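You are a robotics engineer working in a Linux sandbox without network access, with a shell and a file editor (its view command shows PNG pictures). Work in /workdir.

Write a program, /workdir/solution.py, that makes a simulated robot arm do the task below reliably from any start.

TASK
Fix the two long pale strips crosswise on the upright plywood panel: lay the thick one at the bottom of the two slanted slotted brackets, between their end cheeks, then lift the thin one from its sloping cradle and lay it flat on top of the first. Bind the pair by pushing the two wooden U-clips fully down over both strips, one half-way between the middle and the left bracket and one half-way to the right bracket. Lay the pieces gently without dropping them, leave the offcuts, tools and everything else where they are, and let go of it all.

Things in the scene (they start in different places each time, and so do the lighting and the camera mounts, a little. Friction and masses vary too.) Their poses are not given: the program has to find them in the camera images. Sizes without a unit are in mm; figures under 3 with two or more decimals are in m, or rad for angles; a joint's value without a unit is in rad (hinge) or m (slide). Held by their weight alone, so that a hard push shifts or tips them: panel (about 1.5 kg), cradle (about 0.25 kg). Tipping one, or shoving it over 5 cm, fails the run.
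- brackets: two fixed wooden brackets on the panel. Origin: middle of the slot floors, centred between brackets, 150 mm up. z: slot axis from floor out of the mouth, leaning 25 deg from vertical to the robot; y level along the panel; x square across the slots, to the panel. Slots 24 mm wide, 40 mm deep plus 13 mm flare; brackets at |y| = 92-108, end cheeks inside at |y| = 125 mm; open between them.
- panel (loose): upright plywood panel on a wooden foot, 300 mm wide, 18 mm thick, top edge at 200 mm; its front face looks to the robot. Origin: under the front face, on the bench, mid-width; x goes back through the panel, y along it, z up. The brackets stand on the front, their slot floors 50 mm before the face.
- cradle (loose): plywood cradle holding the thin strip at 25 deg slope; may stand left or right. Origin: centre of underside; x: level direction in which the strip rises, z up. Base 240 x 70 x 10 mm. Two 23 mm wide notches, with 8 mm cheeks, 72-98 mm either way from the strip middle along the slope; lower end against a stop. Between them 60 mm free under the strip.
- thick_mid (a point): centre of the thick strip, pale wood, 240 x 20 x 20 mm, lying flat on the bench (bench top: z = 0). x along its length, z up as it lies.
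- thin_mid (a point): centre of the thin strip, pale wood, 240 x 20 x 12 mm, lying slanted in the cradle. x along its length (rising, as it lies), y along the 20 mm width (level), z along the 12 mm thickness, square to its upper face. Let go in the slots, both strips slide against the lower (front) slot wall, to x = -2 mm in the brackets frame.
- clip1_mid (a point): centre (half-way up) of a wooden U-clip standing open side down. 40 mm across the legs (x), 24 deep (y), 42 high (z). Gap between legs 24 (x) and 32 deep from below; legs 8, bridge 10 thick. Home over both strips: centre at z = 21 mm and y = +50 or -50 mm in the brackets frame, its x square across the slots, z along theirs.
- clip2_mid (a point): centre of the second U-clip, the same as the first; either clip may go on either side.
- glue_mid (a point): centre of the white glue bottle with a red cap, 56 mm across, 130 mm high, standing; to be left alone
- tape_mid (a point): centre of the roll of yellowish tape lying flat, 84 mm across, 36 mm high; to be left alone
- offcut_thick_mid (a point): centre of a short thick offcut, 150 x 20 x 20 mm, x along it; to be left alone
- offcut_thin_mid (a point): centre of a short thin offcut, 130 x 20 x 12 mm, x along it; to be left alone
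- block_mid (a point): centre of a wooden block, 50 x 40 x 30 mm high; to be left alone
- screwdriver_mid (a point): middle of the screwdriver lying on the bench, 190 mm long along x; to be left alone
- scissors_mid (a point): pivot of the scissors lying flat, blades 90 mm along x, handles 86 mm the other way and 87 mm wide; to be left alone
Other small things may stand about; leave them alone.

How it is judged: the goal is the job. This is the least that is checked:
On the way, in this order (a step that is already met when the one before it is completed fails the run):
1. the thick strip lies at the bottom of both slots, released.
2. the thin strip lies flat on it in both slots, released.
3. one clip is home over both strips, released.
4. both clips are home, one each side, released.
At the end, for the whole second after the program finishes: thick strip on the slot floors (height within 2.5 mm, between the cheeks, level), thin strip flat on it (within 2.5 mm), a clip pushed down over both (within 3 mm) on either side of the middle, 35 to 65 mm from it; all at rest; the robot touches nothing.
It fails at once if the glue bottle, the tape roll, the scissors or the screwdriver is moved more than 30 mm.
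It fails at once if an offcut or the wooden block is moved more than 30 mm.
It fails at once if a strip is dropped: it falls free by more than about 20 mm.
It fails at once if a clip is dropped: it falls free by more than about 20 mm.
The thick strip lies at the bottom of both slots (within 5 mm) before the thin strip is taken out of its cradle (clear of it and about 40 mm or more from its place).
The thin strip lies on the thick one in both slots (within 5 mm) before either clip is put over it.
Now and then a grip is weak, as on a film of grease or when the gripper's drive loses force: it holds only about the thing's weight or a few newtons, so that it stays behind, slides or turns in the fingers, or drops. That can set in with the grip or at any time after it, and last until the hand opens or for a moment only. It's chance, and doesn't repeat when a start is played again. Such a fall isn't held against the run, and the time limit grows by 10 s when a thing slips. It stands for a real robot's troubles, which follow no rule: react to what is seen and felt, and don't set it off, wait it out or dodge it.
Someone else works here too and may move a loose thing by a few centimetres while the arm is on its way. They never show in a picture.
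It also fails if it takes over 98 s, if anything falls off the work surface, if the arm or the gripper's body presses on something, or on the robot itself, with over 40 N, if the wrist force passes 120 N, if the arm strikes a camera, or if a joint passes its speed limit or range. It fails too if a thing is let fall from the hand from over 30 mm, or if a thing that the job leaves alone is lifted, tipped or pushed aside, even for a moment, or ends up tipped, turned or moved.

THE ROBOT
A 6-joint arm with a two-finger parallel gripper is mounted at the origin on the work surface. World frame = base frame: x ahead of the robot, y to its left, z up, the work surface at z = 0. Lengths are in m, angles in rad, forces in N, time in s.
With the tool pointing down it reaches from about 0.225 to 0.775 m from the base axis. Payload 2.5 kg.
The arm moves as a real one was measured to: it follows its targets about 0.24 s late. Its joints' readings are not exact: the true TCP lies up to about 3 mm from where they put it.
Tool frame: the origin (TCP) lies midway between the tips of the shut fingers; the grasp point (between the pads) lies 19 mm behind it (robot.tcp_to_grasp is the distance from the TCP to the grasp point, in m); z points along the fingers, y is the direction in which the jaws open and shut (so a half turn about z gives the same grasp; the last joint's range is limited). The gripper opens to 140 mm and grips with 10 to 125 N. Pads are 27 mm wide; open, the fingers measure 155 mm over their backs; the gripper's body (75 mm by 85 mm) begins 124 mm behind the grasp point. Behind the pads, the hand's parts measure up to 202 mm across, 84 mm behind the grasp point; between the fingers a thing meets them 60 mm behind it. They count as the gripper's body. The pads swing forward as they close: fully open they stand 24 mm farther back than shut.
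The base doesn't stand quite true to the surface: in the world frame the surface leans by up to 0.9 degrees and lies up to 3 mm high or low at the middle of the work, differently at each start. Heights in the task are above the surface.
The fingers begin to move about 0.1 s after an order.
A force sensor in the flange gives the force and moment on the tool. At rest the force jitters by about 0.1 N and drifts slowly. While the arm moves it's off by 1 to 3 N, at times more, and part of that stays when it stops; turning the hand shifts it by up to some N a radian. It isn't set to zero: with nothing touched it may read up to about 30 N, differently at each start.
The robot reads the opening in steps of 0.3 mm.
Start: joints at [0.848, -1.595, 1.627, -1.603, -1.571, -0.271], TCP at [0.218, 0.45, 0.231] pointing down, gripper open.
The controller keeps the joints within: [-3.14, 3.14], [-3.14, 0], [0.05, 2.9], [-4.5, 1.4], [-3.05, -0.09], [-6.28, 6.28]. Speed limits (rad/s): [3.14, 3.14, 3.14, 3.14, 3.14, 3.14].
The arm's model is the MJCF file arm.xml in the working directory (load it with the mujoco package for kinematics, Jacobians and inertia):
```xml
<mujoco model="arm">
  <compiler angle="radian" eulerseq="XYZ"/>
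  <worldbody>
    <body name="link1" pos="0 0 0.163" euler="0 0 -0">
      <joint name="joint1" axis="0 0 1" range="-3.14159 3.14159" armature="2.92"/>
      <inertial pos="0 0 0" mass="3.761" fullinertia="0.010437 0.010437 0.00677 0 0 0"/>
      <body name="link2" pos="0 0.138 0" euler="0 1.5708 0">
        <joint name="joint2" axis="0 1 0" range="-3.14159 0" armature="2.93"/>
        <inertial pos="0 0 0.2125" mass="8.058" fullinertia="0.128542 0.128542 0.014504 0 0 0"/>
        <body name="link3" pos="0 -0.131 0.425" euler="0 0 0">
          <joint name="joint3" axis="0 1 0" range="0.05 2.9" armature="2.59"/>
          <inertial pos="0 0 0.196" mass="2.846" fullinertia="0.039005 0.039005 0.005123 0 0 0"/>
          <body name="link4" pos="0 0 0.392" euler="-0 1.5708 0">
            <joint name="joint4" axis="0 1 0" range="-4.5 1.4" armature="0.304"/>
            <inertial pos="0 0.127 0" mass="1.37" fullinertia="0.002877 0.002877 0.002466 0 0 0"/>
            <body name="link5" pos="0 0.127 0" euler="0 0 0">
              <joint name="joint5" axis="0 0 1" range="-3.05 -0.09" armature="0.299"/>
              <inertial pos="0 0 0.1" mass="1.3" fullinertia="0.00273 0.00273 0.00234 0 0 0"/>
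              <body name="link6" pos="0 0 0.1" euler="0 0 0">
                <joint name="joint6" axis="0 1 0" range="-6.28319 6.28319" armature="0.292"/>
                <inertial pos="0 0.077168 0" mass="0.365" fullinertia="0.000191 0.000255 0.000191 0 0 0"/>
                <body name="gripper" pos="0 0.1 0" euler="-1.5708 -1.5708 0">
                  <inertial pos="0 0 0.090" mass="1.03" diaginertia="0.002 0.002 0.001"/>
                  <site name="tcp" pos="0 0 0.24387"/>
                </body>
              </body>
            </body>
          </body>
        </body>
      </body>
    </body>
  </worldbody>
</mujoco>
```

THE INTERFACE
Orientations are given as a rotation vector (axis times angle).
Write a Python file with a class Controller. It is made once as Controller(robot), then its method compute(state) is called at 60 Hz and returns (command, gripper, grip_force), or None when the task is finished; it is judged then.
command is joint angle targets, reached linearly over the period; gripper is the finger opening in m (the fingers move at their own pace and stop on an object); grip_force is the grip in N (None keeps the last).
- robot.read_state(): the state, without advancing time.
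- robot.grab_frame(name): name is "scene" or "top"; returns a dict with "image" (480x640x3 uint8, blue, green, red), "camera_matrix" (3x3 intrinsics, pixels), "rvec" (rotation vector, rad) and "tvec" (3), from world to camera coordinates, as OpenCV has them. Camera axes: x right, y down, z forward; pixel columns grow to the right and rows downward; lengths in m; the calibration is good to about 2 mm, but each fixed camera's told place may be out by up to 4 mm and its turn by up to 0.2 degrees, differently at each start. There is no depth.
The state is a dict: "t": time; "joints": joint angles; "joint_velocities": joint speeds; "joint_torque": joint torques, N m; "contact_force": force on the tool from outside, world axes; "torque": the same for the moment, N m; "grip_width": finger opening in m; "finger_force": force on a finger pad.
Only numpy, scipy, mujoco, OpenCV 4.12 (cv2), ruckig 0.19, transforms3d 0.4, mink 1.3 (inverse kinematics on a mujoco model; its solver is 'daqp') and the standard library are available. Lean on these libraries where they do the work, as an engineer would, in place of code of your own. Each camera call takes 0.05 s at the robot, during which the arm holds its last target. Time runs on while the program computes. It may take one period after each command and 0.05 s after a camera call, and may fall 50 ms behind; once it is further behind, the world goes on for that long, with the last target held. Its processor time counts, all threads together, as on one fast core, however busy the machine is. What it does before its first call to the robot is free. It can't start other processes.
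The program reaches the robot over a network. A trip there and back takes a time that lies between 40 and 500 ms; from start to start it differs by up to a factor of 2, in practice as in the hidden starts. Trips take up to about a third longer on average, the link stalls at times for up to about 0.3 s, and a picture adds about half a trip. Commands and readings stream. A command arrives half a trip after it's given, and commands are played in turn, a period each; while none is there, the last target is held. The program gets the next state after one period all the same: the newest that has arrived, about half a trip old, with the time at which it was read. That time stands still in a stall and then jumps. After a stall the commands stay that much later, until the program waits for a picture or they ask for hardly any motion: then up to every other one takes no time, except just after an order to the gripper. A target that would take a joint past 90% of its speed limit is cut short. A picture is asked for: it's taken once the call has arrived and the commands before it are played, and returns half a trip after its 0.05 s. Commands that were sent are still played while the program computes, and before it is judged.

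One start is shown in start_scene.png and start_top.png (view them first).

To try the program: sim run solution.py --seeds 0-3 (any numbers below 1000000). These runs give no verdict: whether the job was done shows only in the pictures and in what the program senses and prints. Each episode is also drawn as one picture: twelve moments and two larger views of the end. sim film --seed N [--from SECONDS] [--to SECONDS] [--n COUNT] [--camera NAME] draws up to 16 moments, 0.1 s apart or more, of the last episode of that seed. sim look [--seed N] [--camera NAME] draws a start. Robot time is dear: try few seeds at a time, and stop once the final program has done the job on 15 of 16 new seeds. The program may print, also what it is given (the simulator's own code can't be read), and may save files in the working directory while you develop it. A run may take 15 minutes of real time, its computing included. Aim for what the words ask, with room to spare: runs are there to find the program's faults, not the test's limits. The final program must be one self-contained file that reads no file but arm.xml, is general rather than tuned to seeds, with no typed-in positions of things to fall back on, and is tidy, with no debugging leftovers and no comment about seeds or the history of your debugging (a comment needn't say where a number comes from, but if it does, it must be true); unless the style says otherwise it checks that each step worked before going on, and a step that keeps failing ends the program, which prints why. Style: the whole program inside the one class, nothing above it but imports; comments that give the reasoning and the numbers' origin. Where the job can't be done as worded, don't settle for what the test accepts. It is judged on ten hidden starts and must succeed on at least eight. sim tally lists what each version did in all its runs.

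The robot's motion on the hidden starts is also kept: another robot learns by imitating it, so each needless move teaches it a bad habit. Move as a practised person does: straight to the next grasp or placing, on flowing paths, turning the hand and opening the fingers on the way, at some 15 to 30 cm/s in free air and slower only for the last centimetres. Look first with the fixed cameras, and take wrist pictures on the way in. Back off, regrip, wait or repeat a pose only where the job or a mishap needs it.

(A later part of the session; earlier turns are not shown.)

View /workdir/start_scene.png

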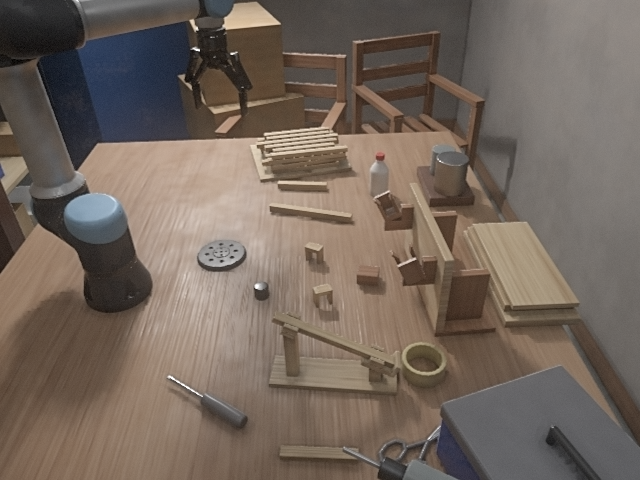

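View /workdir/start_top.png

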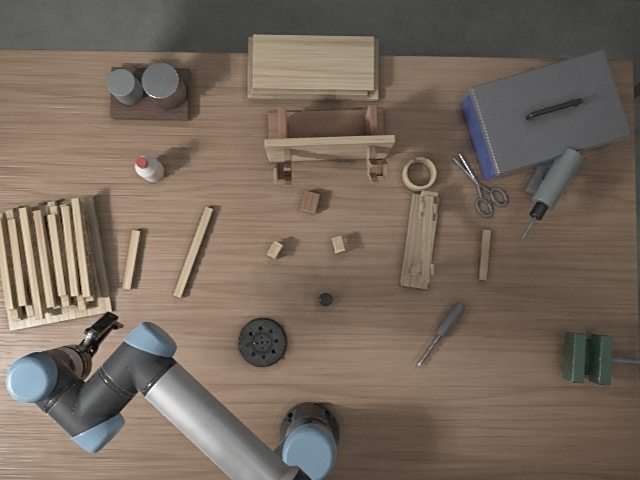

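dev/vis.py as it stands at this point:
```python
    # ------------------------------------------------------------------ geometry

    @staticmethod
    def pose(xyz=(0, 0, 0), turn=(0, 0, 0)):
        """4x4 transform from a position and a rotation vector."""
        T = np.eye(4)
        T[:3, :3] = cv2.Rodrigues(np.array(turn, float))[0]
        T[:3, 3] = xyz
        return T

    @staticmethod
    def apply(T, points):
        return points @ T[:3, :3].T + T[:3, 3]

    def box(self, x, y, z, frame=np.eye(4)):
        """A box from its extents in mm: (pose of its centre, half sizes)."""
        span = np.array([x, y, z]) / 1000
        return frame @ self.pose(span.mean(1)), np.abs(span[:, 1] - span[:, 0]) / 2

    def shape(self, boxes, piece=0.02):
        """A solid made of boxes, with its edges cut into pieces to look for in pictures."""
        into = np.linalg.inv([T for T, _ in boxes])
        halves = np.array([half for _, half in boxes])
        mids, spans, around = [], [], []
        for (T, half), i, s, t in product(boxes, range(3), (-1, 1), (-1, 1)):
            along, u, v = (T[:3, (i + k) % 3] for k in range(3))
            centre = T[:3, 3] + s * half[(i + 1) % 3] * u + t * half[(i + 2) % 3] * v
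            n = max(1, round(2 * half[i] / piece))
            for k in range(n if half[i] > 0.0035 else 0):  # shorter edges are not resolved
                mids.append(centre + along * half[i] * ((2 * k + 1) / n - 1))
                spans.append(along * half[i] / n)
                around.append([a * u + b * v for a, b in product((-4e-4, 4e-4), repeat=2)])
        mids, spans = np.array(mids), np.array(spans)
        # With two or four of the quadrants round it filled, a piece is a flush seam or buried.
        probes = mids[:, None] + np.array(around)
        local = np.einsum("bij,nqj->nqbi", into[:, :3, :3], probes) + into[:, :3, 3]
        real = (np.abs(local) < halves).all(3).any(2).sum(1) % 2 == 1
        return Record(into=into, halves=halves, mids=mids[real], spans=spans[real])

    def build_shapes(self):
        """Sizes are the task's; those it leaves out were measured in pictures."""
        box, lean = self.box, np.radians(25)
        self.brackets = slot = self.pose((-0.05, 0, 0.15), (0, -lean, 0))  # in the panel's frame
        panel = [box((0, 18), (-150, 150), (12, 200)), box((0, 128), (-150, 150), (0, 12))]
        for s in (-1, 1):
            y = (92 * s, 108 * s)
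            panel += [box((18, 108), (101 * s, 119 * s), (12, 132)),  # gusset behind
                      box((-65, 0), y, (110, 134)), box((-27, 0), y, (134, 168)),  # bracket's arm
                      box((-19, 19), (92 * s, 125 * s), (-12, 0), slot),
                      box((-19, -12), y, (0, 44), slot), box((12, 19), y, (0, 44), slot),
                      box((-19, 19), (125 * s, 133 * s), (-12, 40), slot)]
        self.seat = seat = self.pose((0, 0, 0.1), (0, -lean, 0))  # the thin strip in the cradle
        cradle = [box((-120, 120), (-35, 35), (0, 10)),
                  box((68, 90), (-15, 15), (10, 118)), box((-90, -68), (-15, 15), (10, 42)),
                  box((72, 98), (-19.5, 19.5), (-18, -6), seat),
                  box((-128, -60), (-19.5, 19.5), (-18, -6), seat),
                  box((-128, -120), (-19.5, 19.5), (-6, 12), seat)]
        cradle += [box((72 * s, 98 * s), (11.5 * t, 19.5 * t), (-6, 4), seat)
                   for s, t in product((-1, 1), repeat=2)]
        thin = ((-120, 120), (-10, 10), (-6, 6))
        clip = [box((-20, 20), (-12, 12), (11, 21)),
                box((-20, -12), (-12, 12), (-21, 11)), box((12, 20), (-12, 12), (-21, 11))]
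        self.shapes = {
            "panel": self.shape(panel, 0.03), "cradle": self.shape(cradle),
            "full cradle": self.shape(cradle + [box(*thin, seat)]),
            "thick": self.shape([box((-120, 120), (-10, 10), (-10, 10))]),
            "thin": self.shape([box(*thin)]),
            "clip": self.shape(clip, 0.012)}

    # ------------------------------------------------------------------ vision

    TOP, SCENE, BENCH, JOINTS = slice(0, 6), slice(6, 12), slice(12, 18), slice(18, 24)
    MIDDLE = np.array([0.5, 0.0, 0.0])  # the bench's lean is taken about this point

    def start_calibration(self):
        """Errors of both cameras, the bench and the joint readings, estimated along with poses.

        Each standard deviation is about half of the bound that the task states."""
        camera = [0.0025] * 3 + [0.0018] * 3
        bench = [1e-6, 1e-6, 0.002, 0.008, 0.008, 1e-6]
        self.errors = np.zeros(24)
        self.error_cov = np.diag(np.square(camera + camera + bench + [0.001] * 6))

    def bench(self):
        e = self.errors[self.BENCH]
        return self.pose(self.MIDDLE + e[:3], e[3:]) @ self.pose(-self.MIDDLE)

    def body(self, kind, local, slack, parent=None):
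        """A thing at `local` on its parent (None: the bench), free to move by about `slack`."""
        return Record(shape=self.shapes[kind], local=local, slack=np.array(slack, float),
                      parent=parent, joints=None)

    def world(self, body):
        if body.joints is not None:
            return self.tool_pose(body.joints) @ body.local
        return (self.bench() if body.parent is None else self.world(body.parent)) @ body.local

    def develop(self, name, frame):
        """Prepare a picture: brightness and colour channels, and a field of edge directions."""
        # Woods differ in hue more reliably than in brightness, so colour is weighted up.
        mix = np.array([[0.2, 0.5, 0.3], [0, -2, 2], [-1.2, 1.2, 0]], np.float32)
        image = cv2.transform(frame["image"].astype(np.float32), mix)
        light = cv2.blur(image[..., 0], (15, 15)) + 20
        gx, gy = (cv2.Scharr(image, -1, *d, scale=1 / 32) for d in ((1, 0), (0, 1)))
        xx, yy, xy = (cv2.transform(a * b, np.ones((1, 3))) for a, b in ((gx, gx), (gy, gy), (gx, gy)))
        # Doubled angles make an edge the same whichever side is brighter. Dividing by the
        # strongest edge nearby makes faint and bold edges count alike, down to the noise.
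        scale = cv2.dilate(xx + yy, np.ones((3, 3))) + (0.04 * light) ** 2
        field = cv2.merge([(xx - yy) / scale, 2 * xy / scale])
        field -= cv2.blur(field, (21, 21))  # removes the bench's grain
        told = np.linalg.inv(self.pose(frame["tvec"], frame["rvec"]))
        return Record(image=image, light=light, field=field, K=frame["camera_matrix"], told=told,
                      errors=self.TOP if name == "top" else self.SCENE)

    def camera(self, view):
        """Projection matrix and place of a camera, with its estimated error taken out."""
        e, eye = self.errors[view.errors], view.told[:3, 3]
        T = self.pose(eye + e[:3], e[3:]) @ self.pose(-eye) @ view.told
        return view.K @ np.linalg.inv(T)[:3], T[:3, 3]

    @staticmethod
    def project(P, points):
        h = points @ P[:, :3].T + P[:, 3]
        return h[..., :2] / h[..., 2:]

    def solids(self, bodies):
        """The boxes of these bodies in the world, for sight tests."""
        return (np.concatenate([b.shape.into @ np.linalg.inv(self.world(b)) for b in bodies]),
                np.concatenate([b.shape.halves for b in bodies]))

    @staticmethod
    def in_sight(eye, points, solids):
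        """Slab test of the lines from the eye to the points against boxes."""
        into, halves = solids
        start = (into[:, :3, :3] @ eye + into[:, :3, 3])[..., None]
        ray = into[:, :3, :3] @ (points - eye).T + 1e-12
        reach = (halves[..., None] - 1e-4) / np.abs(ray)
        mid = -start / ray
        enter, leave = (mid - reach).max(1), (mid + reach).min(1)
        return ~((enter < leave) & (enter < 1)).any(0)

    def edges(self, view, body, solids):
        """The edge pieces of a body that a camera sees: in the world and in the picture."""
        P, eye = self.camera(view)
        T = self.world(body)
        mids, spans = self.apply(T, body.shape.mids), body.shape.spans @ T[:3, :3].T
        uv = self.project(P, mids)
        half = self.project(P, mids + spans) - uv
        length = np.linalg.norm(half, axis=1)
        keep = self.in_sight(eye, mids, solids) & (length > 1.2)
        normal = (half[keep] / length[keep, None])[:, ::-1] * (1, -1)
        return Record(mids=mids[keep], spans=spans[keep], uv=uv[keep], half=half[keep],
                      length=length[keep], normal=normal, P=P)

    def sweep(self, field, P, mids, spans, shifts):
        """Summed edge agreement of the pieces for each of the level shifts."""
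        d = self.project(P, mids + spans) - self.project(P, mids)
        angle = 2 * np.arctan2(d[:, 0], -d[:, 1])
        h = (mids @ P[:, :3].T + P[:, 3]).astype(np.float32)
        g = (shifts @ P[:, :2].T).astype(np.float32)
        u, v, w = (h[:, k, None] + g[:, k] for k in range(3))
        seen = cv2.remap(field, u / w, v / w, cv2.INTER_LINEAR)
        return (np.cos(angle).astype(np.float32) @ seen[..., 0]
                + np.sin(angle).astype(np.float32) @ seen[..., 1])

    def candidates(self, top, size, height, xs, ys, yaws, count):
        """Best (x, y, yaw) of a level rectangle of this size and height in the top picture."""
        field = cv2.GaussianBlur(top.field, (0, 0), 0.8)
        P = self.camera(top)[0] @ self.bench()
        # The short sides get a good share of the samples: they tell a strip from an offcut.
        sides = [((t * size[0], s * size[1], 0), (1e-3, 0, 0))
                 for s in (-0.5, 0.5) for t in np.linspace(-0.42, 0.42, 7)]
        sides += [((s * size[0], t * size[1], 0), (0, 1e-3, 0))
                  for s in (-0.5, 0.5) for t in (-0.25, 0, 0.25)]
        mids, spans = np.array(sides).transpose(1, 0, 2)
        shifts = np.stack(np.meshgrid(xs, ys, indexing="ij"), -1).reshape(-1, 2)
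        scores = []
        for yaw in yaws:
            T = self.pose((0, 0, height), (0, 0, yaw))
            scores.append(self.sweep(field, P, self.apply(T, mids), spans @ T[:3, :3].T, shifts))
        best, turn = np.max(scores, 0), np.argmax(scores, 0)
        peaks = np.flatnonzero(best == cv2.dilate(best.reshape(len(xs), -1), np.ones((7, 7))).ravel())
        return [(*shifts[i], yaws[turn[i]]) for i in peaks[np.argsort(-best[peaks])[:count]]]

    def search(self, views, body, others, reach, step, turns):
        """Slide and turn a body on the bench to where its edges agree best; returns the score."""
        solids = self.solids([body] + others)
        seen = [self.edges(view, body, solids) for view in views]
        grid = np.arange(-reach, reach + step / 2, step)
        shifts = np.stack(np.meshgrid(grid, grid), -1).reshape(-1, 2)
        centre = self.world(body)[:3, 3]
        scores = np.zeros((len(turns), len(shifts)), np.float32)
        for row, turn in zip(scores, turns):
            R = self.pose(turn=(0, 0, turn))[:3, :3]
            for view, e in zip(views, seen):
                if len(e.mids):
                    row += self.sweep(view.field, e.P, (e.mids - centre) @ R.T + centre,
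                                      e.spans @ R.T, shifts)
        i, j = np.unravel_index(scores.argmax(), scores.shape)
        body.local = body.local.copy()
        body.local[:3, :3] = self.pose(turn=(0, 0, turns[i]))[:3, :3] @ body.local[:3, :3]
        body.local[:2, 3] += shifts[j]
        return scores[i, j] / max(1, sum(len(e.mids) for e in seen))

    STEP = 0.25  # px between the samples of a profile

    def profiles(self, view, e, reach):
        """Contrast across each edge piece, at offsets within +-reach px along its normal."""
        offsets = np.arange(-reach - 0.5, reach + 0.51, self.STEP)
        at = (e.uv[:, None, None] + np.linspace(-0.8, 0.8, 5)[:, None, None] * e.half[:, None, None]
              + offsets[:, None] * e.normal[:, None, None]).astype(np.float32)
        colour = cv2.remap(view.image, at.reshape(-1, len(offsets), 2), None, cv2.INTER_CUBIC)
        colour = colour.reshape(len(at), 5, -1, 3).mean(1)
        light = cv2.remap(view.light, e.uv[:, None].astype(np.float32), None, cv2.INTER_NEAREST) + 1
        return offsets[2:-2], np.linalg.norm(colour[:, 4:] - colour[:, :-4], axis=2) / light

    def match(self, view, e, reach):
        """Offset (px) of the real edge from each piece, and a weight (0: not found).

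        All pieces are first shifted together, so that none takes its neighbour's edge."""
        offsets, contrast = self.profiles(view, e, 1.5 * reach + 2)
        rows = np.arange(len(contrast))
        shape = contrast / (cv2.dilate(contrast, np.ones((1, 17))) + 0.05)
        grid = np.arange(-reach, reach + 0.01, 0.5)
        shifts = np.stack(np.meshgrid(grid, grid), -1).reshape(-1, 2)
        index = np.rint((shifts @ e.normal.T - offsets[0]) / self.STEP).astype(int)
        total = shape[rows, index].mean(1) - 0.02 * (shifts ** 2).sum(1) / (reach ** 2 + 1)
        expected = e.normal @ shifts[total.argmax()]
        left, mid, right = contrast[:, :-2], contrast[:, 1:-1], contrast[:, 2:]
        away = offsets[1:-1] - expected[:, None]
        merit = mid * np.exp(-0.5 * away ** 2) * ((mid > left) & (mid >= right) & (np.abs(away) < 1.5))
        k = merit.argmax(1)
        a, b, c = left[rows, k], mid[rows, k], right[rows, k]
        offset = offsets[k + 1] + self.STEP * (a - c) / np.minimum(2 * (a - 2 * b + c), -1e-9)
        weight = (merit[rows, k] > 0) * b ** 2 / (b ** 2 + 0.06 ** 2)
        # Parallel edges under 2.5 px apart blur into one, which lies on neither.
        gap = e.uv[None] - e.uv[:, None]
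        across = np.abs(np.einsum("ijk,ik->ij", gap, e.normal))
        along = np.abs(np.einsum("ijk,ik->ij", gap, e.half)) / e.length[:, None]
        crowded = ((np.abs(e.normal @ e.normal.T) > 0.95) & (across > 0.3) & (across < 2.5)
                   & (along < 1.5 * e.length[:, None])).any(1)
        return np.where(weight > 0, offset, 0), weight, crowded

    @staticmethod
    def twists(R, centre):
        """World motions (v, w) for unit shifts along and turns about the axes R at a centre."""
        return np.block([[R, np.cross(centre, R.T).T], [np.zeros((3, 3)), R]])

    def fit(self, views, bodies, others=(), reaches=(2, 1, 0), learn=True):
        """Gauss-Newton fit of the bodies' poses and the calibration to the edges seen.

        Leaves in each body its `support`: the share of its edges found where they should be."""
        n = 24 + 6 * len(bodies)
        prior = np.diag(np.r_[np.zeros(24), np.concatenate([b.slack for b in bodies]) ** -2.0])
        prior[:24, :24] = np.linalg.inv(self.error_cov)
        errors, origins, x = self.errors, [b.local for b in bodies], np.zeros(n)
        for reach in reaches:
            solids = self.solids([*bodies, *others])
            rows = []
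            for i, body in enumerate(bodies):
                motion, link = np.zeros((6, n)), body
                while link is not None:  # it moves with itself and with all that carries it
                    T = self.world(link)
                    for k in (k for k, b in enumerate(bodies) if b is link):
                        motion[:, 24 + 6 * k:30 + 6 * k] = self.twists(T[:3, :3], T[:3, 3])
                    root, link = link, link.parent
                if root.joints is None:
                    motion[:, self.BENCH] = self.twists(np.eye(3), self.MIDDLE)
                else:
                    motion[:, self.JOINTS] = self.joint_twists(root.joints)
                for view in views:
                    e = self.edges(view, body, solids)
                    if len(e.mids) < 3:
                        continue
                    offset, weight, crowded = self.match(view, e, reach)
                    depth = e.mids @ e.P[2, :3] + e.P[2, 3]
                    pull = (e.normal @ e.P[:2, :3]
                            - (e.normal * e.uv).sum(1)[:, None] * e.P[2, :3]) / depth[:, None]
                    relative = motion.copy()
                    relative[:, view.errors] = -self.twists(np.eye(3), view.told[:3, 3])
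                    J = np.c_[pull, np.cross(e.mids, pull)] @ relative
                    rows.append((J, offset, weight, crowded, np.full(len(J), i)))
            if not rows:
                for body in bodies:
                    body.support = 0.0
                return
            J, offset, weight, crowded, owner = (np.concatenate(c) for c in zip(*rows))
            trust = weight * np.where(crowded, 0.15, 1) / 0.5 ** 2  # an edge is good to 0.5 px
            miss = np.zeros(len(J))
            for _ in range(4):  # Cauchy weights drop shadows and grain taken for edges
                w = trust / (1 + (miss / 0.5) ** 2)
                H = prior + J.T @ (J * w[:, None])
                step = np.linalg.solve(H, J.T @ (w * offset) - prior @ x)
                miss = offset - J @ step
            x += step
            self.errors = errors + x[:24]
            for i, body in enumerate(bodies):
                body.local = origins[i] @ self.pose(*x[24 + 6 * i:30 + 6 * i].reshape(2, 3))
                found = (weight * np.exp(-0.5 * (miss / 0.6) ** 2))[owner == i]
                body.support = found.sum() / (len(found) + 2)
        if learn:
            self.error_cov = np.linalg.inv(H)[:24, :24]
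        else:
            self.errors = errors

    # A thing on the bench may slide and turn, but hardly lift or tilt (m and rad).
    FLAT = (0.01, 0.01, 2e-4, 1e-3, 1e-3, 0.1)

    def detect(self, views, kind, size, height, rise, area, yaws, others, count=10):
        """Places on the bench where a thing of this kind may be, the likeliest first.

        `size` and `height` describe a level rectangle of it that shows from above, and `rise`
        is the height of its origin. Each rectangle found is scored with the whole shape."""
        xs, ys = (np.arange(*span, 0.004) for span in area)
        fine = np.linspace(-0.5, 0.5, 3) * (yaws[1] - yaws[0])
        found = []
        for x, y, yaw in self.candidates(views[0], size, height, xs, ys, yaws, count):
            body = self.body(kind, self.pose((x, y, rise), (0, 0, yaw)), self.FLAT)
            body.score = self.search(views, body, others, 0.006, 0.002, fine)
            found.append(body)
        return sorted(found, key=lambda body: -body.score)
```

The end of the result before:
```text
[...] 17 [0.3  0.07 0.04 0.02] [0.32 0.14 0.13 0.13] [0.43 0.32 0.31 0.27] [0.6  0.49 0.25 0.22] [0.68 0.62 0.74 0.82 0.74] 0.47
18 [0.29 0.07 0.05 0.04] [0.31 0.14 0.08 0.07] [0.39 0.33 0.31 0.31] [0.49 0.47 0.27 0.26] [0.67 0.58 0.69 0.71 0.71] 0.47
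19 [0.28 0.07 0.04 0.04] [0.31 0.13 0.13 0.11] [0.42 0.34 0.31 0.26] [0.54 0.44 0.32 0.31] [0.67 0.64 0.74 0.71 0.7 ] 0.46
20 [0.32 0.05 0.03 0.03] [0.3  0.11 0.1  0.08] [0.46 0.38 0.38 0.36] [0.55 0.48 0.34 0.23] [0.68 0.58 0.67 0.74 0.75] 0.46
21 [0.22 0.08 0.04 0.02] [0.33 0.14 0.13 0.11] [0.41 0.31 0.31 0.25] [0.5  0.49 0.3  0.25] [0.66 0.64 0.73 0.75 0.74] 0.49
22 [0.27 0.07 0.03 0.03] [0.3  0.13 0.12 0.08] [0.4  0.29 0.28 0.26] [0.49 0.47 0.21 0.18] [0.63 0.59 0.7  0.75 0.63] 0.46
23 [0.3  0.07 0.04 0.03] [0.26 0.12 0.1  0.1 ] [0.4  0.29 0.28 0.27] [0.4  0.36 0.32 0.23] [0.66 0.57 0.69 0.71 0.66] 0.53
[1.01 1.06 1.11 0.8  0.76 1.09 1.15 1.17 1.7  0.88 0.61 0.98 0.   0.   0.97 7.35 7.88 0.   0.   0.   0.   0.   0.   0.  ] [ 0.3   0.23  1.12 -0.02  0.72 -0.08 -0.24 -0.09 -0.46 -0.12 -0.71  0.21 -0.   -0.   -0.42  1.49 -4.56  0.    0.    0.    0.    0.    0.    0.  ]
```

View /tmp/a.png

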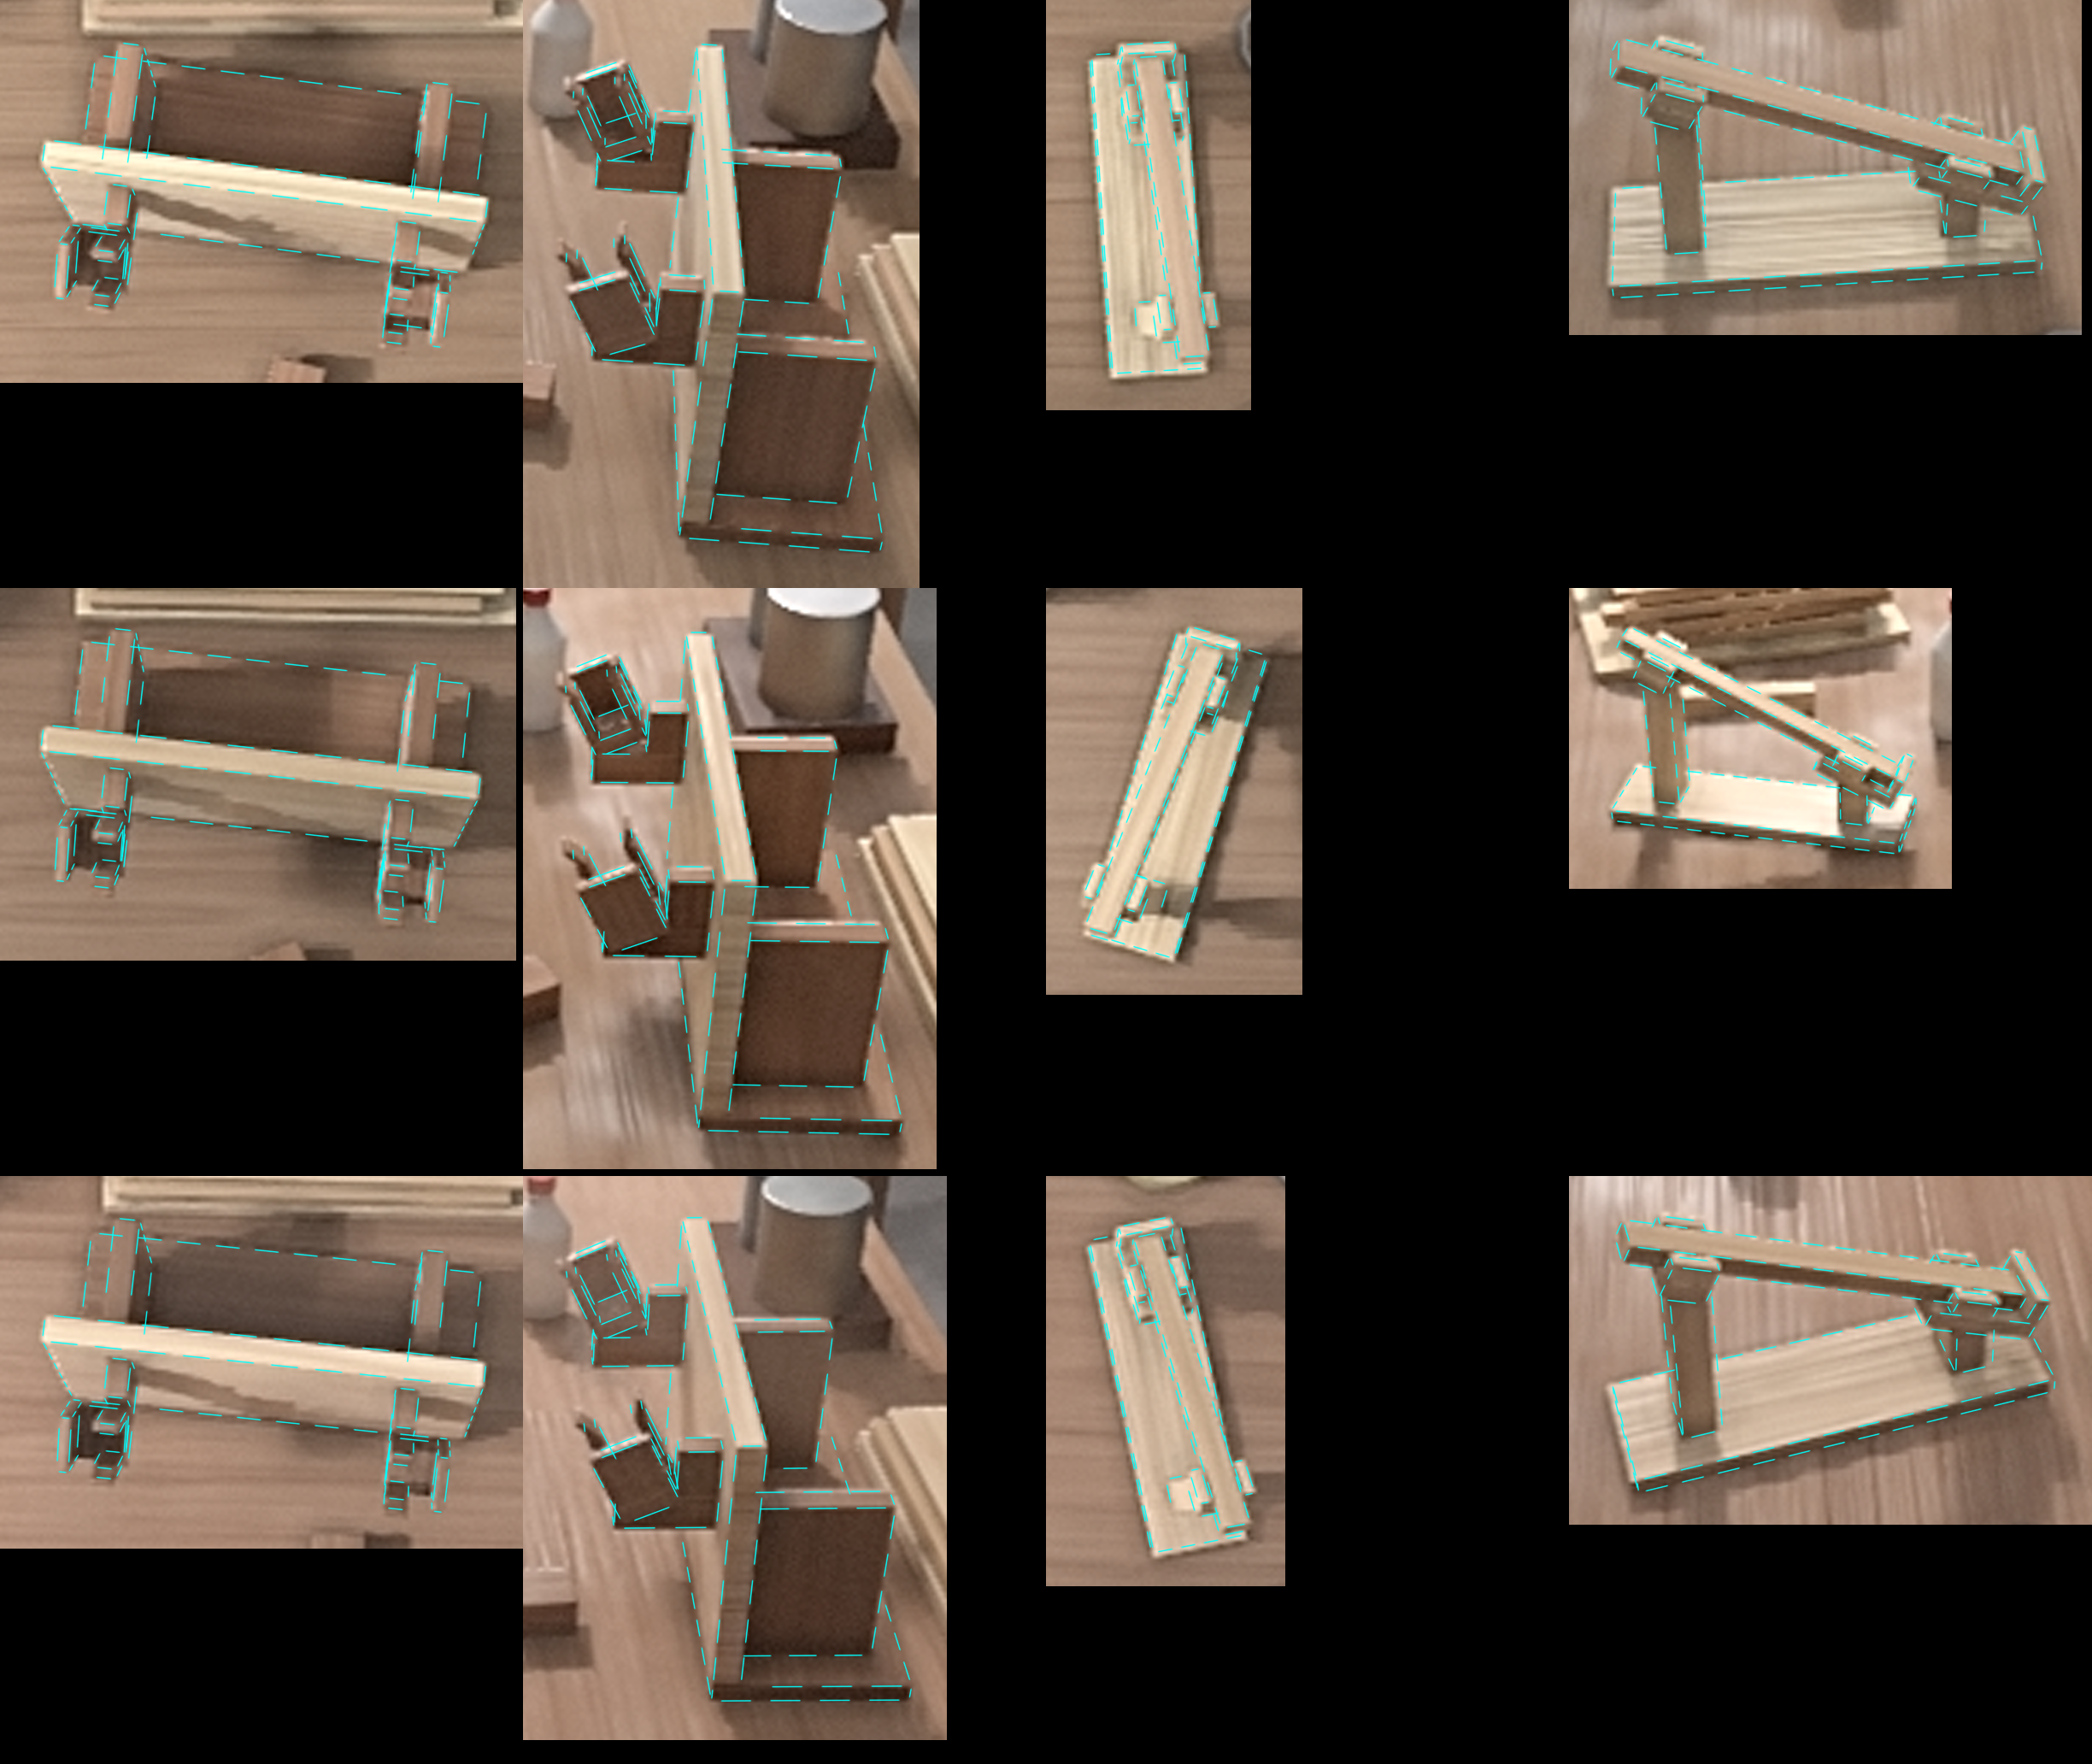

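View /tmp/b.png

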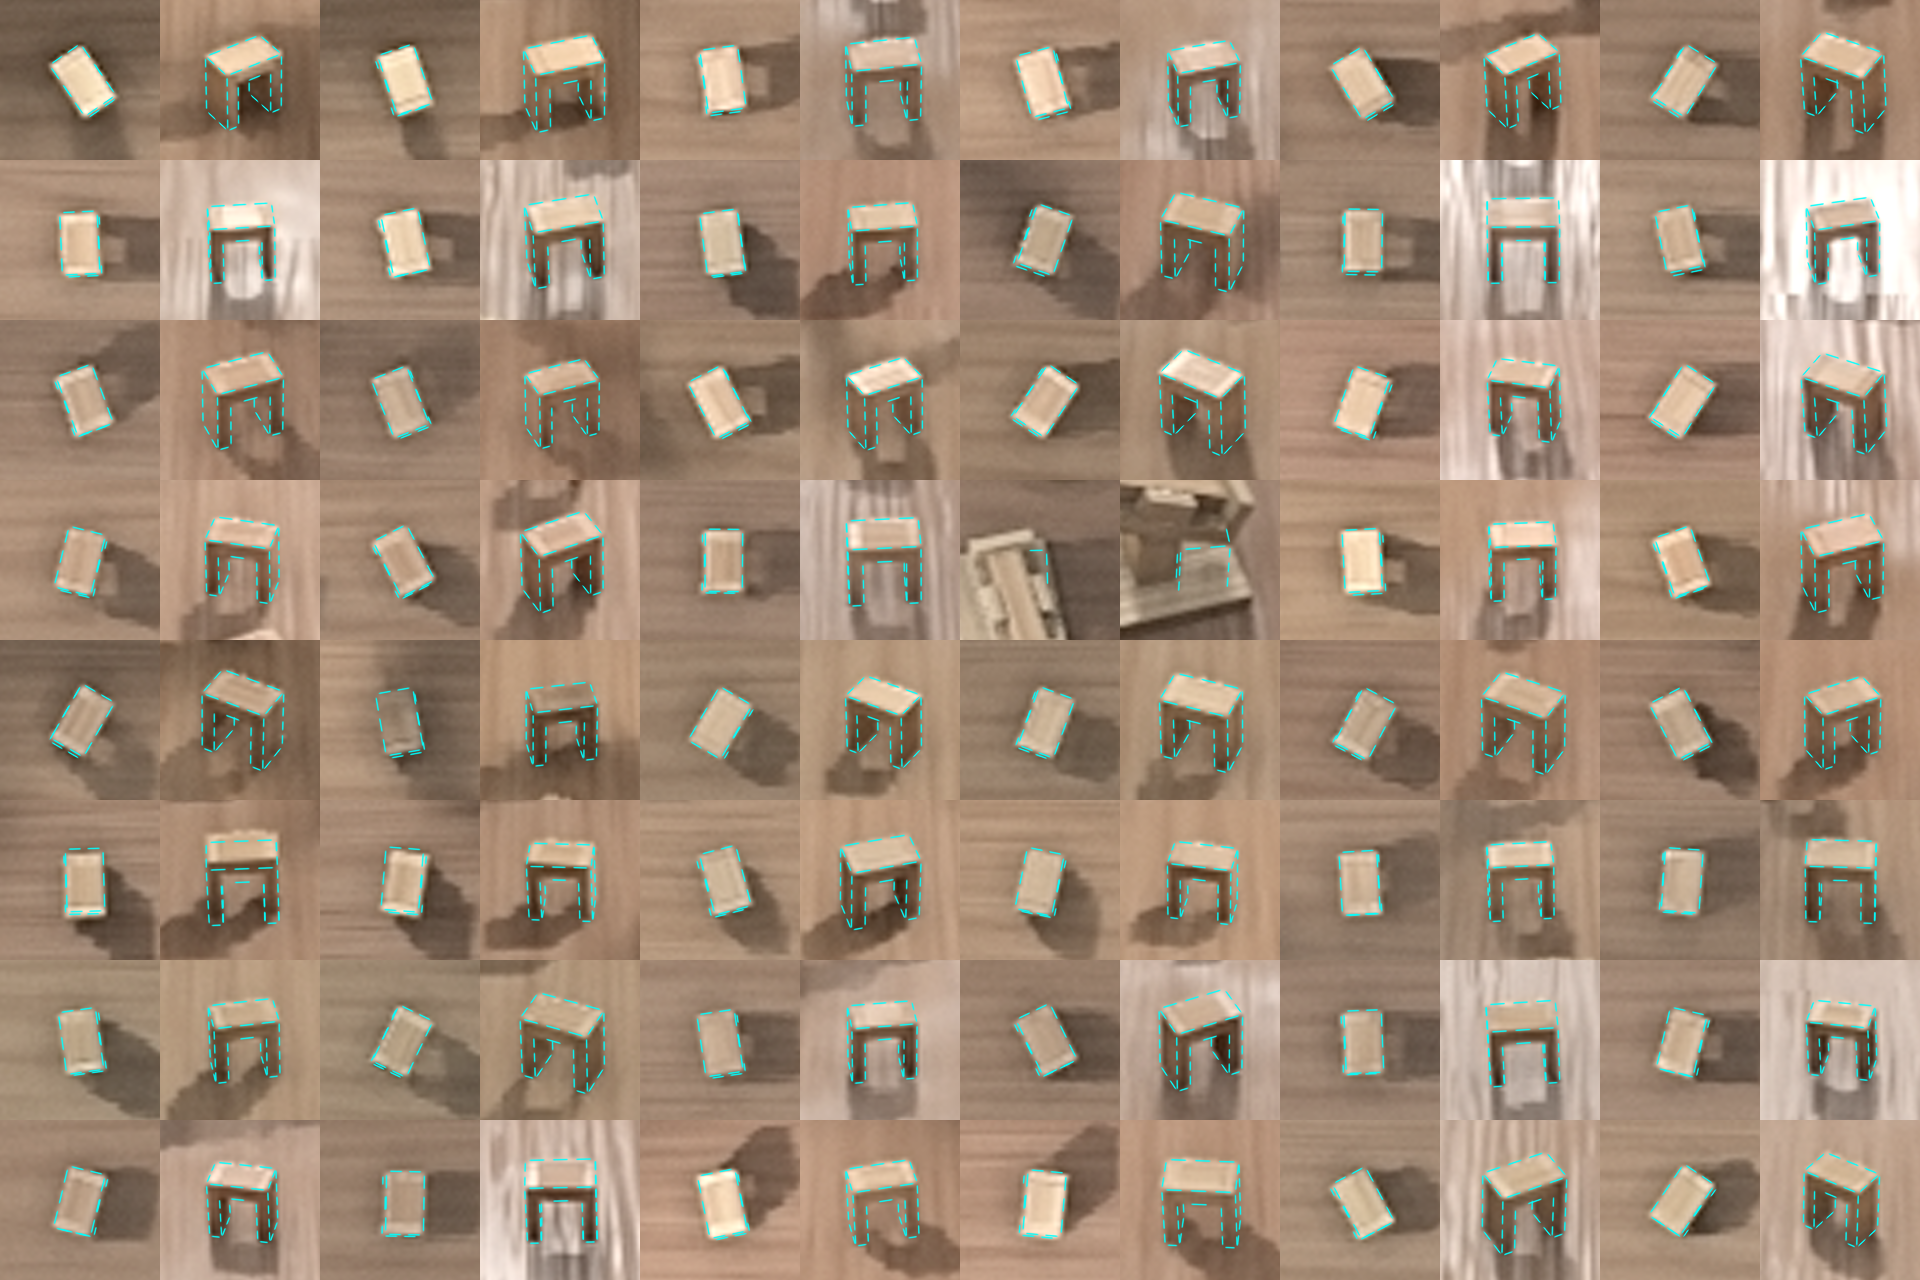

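```bash
cd /workdir/dev; cat > head.py <<'E'
from itertools import product
from types import SimpleNamespace as Record

import cv2
import mink
import mujoco
import numpy as np
import ruckig
from scipy.interpolate import BSpline


class Controller:
E
python - <<'E'
s=open('vis.py').read()
s=s.replace("mids, spans, around = [], [], []","mids, spans, around, votes = [], [], [], []")
s=s.replace("""                around.append(""","""                votes.append(n ** -0.5)  # so that a strip's short ends count beside its long sides
                around.append(""")
s=s.replace("spans=spans[real])","spans=spans[real],\n                      votes=np.array(votes)[real])")
s=s.replace("length=length[keep], normal=normal, P=P)","length=length[keep], normal=normal, votes=body.shape.votes[keep], P=P)")
s=s.replace("def sweep(self, field, P, mids, spans, shifts):","def sweep(self, field, P, mids, spans, votes, shifts):").replace("for each of the level shifts","for each of the shifts")
s=s.replace("g = (shifts @ P[:, :2].T)","g = (shifts @ P[:, :3].T)")
s=s.replace("""        return (np.cos(angle).astype(np.float32) @ seen[..., 0]
                + np.sin(angle).astype(np.float32) @ seen[..., 1])
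""","""        return ((votes * np.cos(angle)).astype(np.float32) @ seen[..., 0]
                + (votes * np.sin(angle)).astype(np.float32) @ seen[..., 1])

    @staticmethod
    def lattice(xs, ys, zs):
        return np.stack(np.meshgrid(xs, ys, zs, indexing="ij"), -1).reshape(-1, 3).astype(float)

    @staticmethod
    def within(reach, step):
        return step * np.arange(-round(reach / step), round(reach / step) + 1)
""")
s=s.replace("""np.stack(np.meshgrid(xs, ys, indexing="ij"), -1).reshape(-1, 2)""","self.lattice(xs, ys, 0)")
s=s.replace("spans @ T[:3, :3].T, shifts))","spans @ T[:3, :3].T, 1, shifts))").replace("(*shifts[i], yaws","(*shifts[i, :2], yaws")
a=s.index("    def search(");b=s.index("    STEP = 0.25")
s=s[:a]+'''    def search(self, views, body, others, shifts, turns):
        """Give a body the shift and turn (world axes) at which its edges agree best.

        Returns the mean agreement: about 0.3 to 0.5 on the thing, under 0.15 on bare bench."""
        solids = self.solids([body, *others])
        seen = [self.edges(view, body, solids) for view in views]
        T = self.world(body)
        scores = np.zeros((len(turns), len(shifts)), np.float32)
        for row, turn in zip(scores, turns):
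            R = self.pose(turn=turn)[:3, :3]
            for view, e in zip(views, seen):
                if len(e.mids):
                    row += self.sweep(view.field, e.P, (e.mids - T[:3, 3]) @ R.T + T[:3, 3],
                                      e.spans @ R.T, e.votes, shifts)
        i, j = np.unravel_index(scores.argmax(), scores.shape)
        moved = self.pose(T[:3, 3] + shifts[j], turns[i]) @ self.pose(-T[:3, 3]) @ T
        body.local = body.local @ np.linalg.inv(T) @ moved
        # A mostly hidden place must not win on the strength of a few chance edges.
        return scores[i, j] / max(sum(e.votes.sum() for e in seen), 0.5 * body.shape.votes.sum())

    def slide(self, views, body, others, reach, step, swing, swing_step):
        """Search over level shifts and turns about the vertical."""
        grid = self.within(reach, step)
        return self.search(views, body, others, self.lattice(grid, grid, 0) @ self.bench()[:3, :3].T,
                           self.within(swing, swing_step)[:, None] * self.bench()[:3, 2])

'''+s[b:]
s=s.replace("""size, height, rise, area, yaws, others, count=10)""","size, middle, rest, area, yaws, others, count=10)")
s=s.replace("""        `size` and `height` describe a level rectangle of it that shows from above, and `rise`
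        is the height of its origin. Each rectangle found is scored with the whole shape.\"\"\"""","""        `rest` is its pose on the bench but for place and yaw; a level rectangle of it, of this
        `size` and `middle`, then shows from above. Each one found is scored with the whole shape.\"\"\"""")
s=s.replace("""        fine = np.linspace(-0.5, 0.5, 3) * (yaws[1] - yaws[0])
""","""        fine = (yaws[1] - yaws[0]) / 2
""").replace("size, height, xs, ys, yaws, count):\n            body","size, middle[2], xs, ys, yaws, count):\n            body")
s=s.replace("""            body = self.body(kind, self.pose((x, y, rise), (0, 0, yaw)), self.FLAT)
            body.score = self.search(views, body, others, 0.006, 0.002, fine)""","""            place = self.pose((x, y, 0), (0, 0, yaw)) @ self.pose((-middle[0], -middle[1], 0))
            body = self.body(kind, place @ rest, np.abs(np.kron(np.eye(2), rest[:3, :3].T)) @ self.FLAT)
            body.score = self.slide(views, body, others, 0.006, 0.002, fine, fine)""")
open('vis.py','w').write(s)
E
cat > mot.py <<'E'

    # ------------------------------------------------------------------ arm

    PERIOD = 1 / 60

    def load_arm(self):
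        self.model = mujoco.MjModel.from_xml_path("arm.xml")
        self.data = mujoco.MjData(self.model)
        self.solver = mink.Configuration(self.model)
        self.reach_task = mink.FrameTask("tcp", "site", position_cost=1.0, orientation_cost=0.3)
        self.limits = [mink.ConfigurationLimit(self.model)]

    def tool_pose(self, joints):
        """Where the tool really is at these joint readings, as far as the calibration knows."""
        self.data.qpos[:] = joints + self.errors[self.JOINTS]
        mujoco.mj_kinematics(self.model, self.data)
        T = self.pose(self.data.site_xpos[0])
        T[:3, :3] = self.data.site_xmat[0].reshape(3, 3)
        return T

    def joint_twists(self, joints):
        self.tool_pose(joints)
        return np.c_[np.cross(self.data.xanchor, self.data.xaxis), self.data.xaxis].T

    def aim(self, T):
        """Set the joint targets for a tool pose near the last one."""
        self.solver.update(self.target + self.errors[self.JOINTS])
        self.reach_task.set_target(mink.SE3.from_matrix(T))
        for _ in range(2):
            step = mink.solve_ik(self.solver, [self.reach_task], 1.0, "daqp", 1e-7, limits=self.limits)
            self.solver.integrate_inplace(step, 1.0)
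        self.target = self.solver.q - self.errors[self.JOINTS]

    @staticmethod
    def turn_between(A, B):
        """Rotation vector, in world axes, that turns pose A into pose B."""
        return cv2.Rodrigues(B[:3, :3] @ A[:3, :3].T)[0].ravel()

    def glide(self, goal, via=(), speed=0.28, turning=(0.0, 1.0), end_speed=0.0, stop=None):
        """Move on a smooth curve to a tool pose; `via` are the corners that the curve rounds.

        The hand turns within the `turning` share of the way. Returns True if `stop` cut it short."""
        start = self.tool_pose(self.target)
        corners = np.array([start[:3, 3], *via, goal[:3, 3]])
        degree = min(2, len(corners) - 1)
        knots = np.r_[[0] * degree, np.linspace(0, 1, len(corners) - degree + 1), [1] * degree]
        curve = BSpline(knots, corners, degree)(np.linspace(0, 1, 400))
        arc = np.r_[0, np.cumsum(np.linalg.norm(np.diff(curve, axis=0), axis=1))] + np.linspace(0, 1e-5, 400)
        turn = self.turn_between(start, goal)
        # A short way with a big turn is paced by the turn: at most 2 rad/s, the ease peaking at 1.5.
        length = max(arc[-1], speed * 1.5 * np.linalg.norm(turn) / 2.0 / (turning[1] - turning[0]))
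        request, timing = ruckig.InputParameter(1), ruckig.Trajectory(1)
        request.target_position, request.target_velocity = [length], [end_speed]
        request.max_velocity, request.max_acceleration, request.max_jerk = [speed], [0.8], [5.0]
        ruckig.Ruckig(1).calculate(request, timing)
        for t in np.arange(self.PERIOD, timing.duration + self.PERIOD, self.PERIOD):
            share = timing.at_time(min(t, timing.duration))[0][0] / length
            u = np.clip((share - turning[0]) / (turning[1] - turning[0]), 0, 1)
            T = self.pose(turn=turn * u * u * (3 - 2 * u)) @ start
            T[:3, 3] = [np.interp(share * arc[-1], arc, column) for column in curve.T]
            self.aim(T)
            yield
            if stop is not None and stop():
                return True
        return False

    def wait(self, seconds, until=None):
        for _ in range(round(seconds / self.PERIOD)):
            if until is not None and until():
                return True
            yield
        return False

    def tool_now(self):
        return self.tool_pose(self.state["joints"])

    def lag(self):
        return np.linalg.norm(self.tool_pose(self.target)[:3, 3] - self.tool_now()[:3, 3])
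E
cat > exp1.py <<'E'

    def __init__(self, robot):
        self.robot=robot; cv2.setNumThreads(1)
        self.build_shapes(); self.start_calibration(); self.load_arm()
        self.state=robot.read_state(); self.target=np.array(self.state['joints']); self.opening=.14; self.squeeze=30
        self.log=[];self.pics=[];self.script=self.job();self.tag=''
    def compute(self,state):
        self.state=state
        try: next(self.script)
        except StopIteration:
            import pickle,time
            pickle.dump(dict(log=self.log,pics=self.pics),open('/workdir/dev/data/exp_%d.pkl'%time.time_ns(),'wb'));return None
        self.log.append((self.tag,dict(state),self.target.copy(),self.opening))
        return self.target,self.opening,self.squeeze
    def look(self,tag):
        F={n:self.robot.grab_frame(n) for n in('top','scene')}
        self.pics.append((tag,F,self.robot.read_state(),self.errors.copy(),{k:b.local for k,b in getattr(self,'B',{}).items()}))
        return [self.develop(n,F[n]) for n in F]
    def near(self,T):
        cur=self.tool_pose(self.target)
        return min((T,T@self.pose(turn=(0,0,np.pi))),key=lambda A:np.linalg.norm(self.turn_between(cur,A)))
    def creep(self,dist,v,lim):
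        yield from self.wait(.5)
        f0=self.state['contact_force'].copy();T=self.tool_pose(self.target);s=0
        while s<dist and -(self.state['contact_force']-f0)@T[:3,2]<lim:
            s+=v/60;self.aim(T@self.pose((0,0,s)));yield
        yield from self.wait(.6)
        print(self.tag,'crept',round(s*1000,1),'actual',(np.linalg.inv(T)@self.tool_now())[:3,3]*1000,'F',T[:3,:3].T@(self.state['contact_force']-f0))
    def job(self):
        np.set_printoptions(precision=2,suppress=True)
        c=self;I=np.eye(4);deg=lambda *a:np.radians(np.arange(*a));up=lambda h:c.pose((0,0,h))
        V=c.look('start')
        p=c.detect(V[:1],'panel',(.018,.3),(.009,0,.2),I,((.55,.9),(-.2,.2)),deg(-30,31,2),[],4)[0]
        c.fit(V,[p],reaches=(5,2,1,0))
        cr=c.detect(V,'full cradle',(.24,.07),(0,0,.01),I,((.3,.65),(-.42,.42)),deg(135,226,2),[p],12)[0]
        k=c.detect(V,'thick',(.24,.02),(0,0,.02),up(.01),((.3,.65),(-.42,.42)),deg(-60,61,1.5),[p,cr],12)[0]
        L=c.detect(V,'clip',(.04,.024),(0,0,.042),up(.021),((.3,.65),(-.25,.25)),deg(-90,90,10),[p,cr,k],20)
        c.fit(V,[p,cr,k,*L[:2]]);c.B=dict(p=p,cr=cr,k=k,a=L[0],b=L[1])
        down=c.pose(turn=(np.pi,0,0));quarter=c.pose(turn=(0,0,np.pi/2))
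        S=c.world(p)@c.brackets
        for name,W,G,goal,w in(('thick',c.world(k),up(-.003)@down,c.pose((0,0,.01))@quarter,.05),('thin',c.world(cr)@c.seat,up(-.003)@down,c.pose((0,0,.026))@quarter,.05),('clip',c.world(L[0]),up(0)@down@quarter,c.pose((-.002,.05,.021)),.065)):
            c.tag=name+' go';c.opening=w
            T=c.near(W@G);cur=c.tool_pose(c.target);H=T@up(-.045)
            yield from c.glide(H,[(cur@up(-.09 if name!='thick' else 0))[:3,3],(H@up(-.1))[:3,3]],turning=(.15,.9))
            yield from c.wait(.6);c.look(name+' hover')
            c.tag=name+' down';yield from c.glide(T,speed=.08);yield from c.wait(.4)
            c.tag=name+' close';c.opening=0;yield from c.wait(1);c.look(name+' grasp');print(c.state['grip_width'],c.state['finger_force'])
            inh=np.linalg.inv(W)@T;P=c.near(S@goal@inh);H=P@up(-.06 if name=='thick' else -.045)
            c.tag=name+' carry'
            yield from c.glide(H,[(T@up(-.06))[:3,3],(T@up(-.06))[:3,3]*[1,1,0]+[0,0,.26],(H@up(-.07))[:3,3]],turning=(.15,.85))
            yield from c.wait(.6);c.look(name+' above')
            c.tag=name+' insert';yield from c.creep(.07,.012,5);c.look(name+' in')
            c.tag=name+' open';c.opening=w-.008;yield from c.wait(.8);c.look(name+' released')
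        cur=c.tool_pose(c.target);yield from c.glide(cur@up(-.1));yield from c.wait(.5);c.look('end')
E
cat head.py vis.py mot.py exp1.py > e1.py; cd ..; time sim run dev/e1.py --seeds 1-2; ls pics dev/data | grep -v '^s'
```

```text
seed 1: ran (48.39 s, 0.69 s of it while the program computed)
  peaks (forces smoothed over 0.04 s; joint_speed as a share of its limit): {'wrist_N': 38.21, 'joint_speed': 0.58}
  printed:
    0.018411 30.396096110343933
    thick insert crept 65.0 actual [ 0.41 -2.64 62.68] F [ -0.94  -2.43 -26.03]
    0.018088 32.57366359233856
    thin insert crept 55.0 actual [ 0.54 -4.25 51.28] F [ -1.97  -4.61 -37.64]
    0.038759999999999996 29.833684265613556
    clip insert crept 20.8 actual [ 0.02 -2.2  18.8 ] F [ -0.99  -1.49 -20.47]
seed 2: ran (46.29 s, 0.73 s of it while the program computed)
  peaks (forces smoothed over 0.04 s; joint_speed as a share of its limit): {'wrist_N': 28.8, 'joint_speed': 0.45}; upsets: ['thick_strip was moved 19 mm at 3.8 s']
  printed:
    0.018411 29.832723140716553
    thick insert crept 46.6 actual [ 0.14  2.52 44.34] F [  0.52   1.97 -25.42]
    0.018088 30.596728920936584
    thin insert crept 32.4 actual [ 0.16  2.96 29.68] F [  1.     2.97 -28.53]
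    0.038759999999999996 30.1416152715683
    clip insert crept 4.2 actual [0.32 2.1  2.14] F [  1.88   2.09 -17.02]
seed 1 drawn, picture: /workdir/pics/film_26_1.png
seed 2 drawn, picture: /workdir/pics/film_26_2.png
2 run
dev/data:
exp_1799222602005065157.pkl
exp_1799222603041081901.pkl

pics:
film_26_1.png
film_26_2.png
look_1.png
look_2.png

real	1m0.623s
user	0m0.028s
sys	0m0.000s
```

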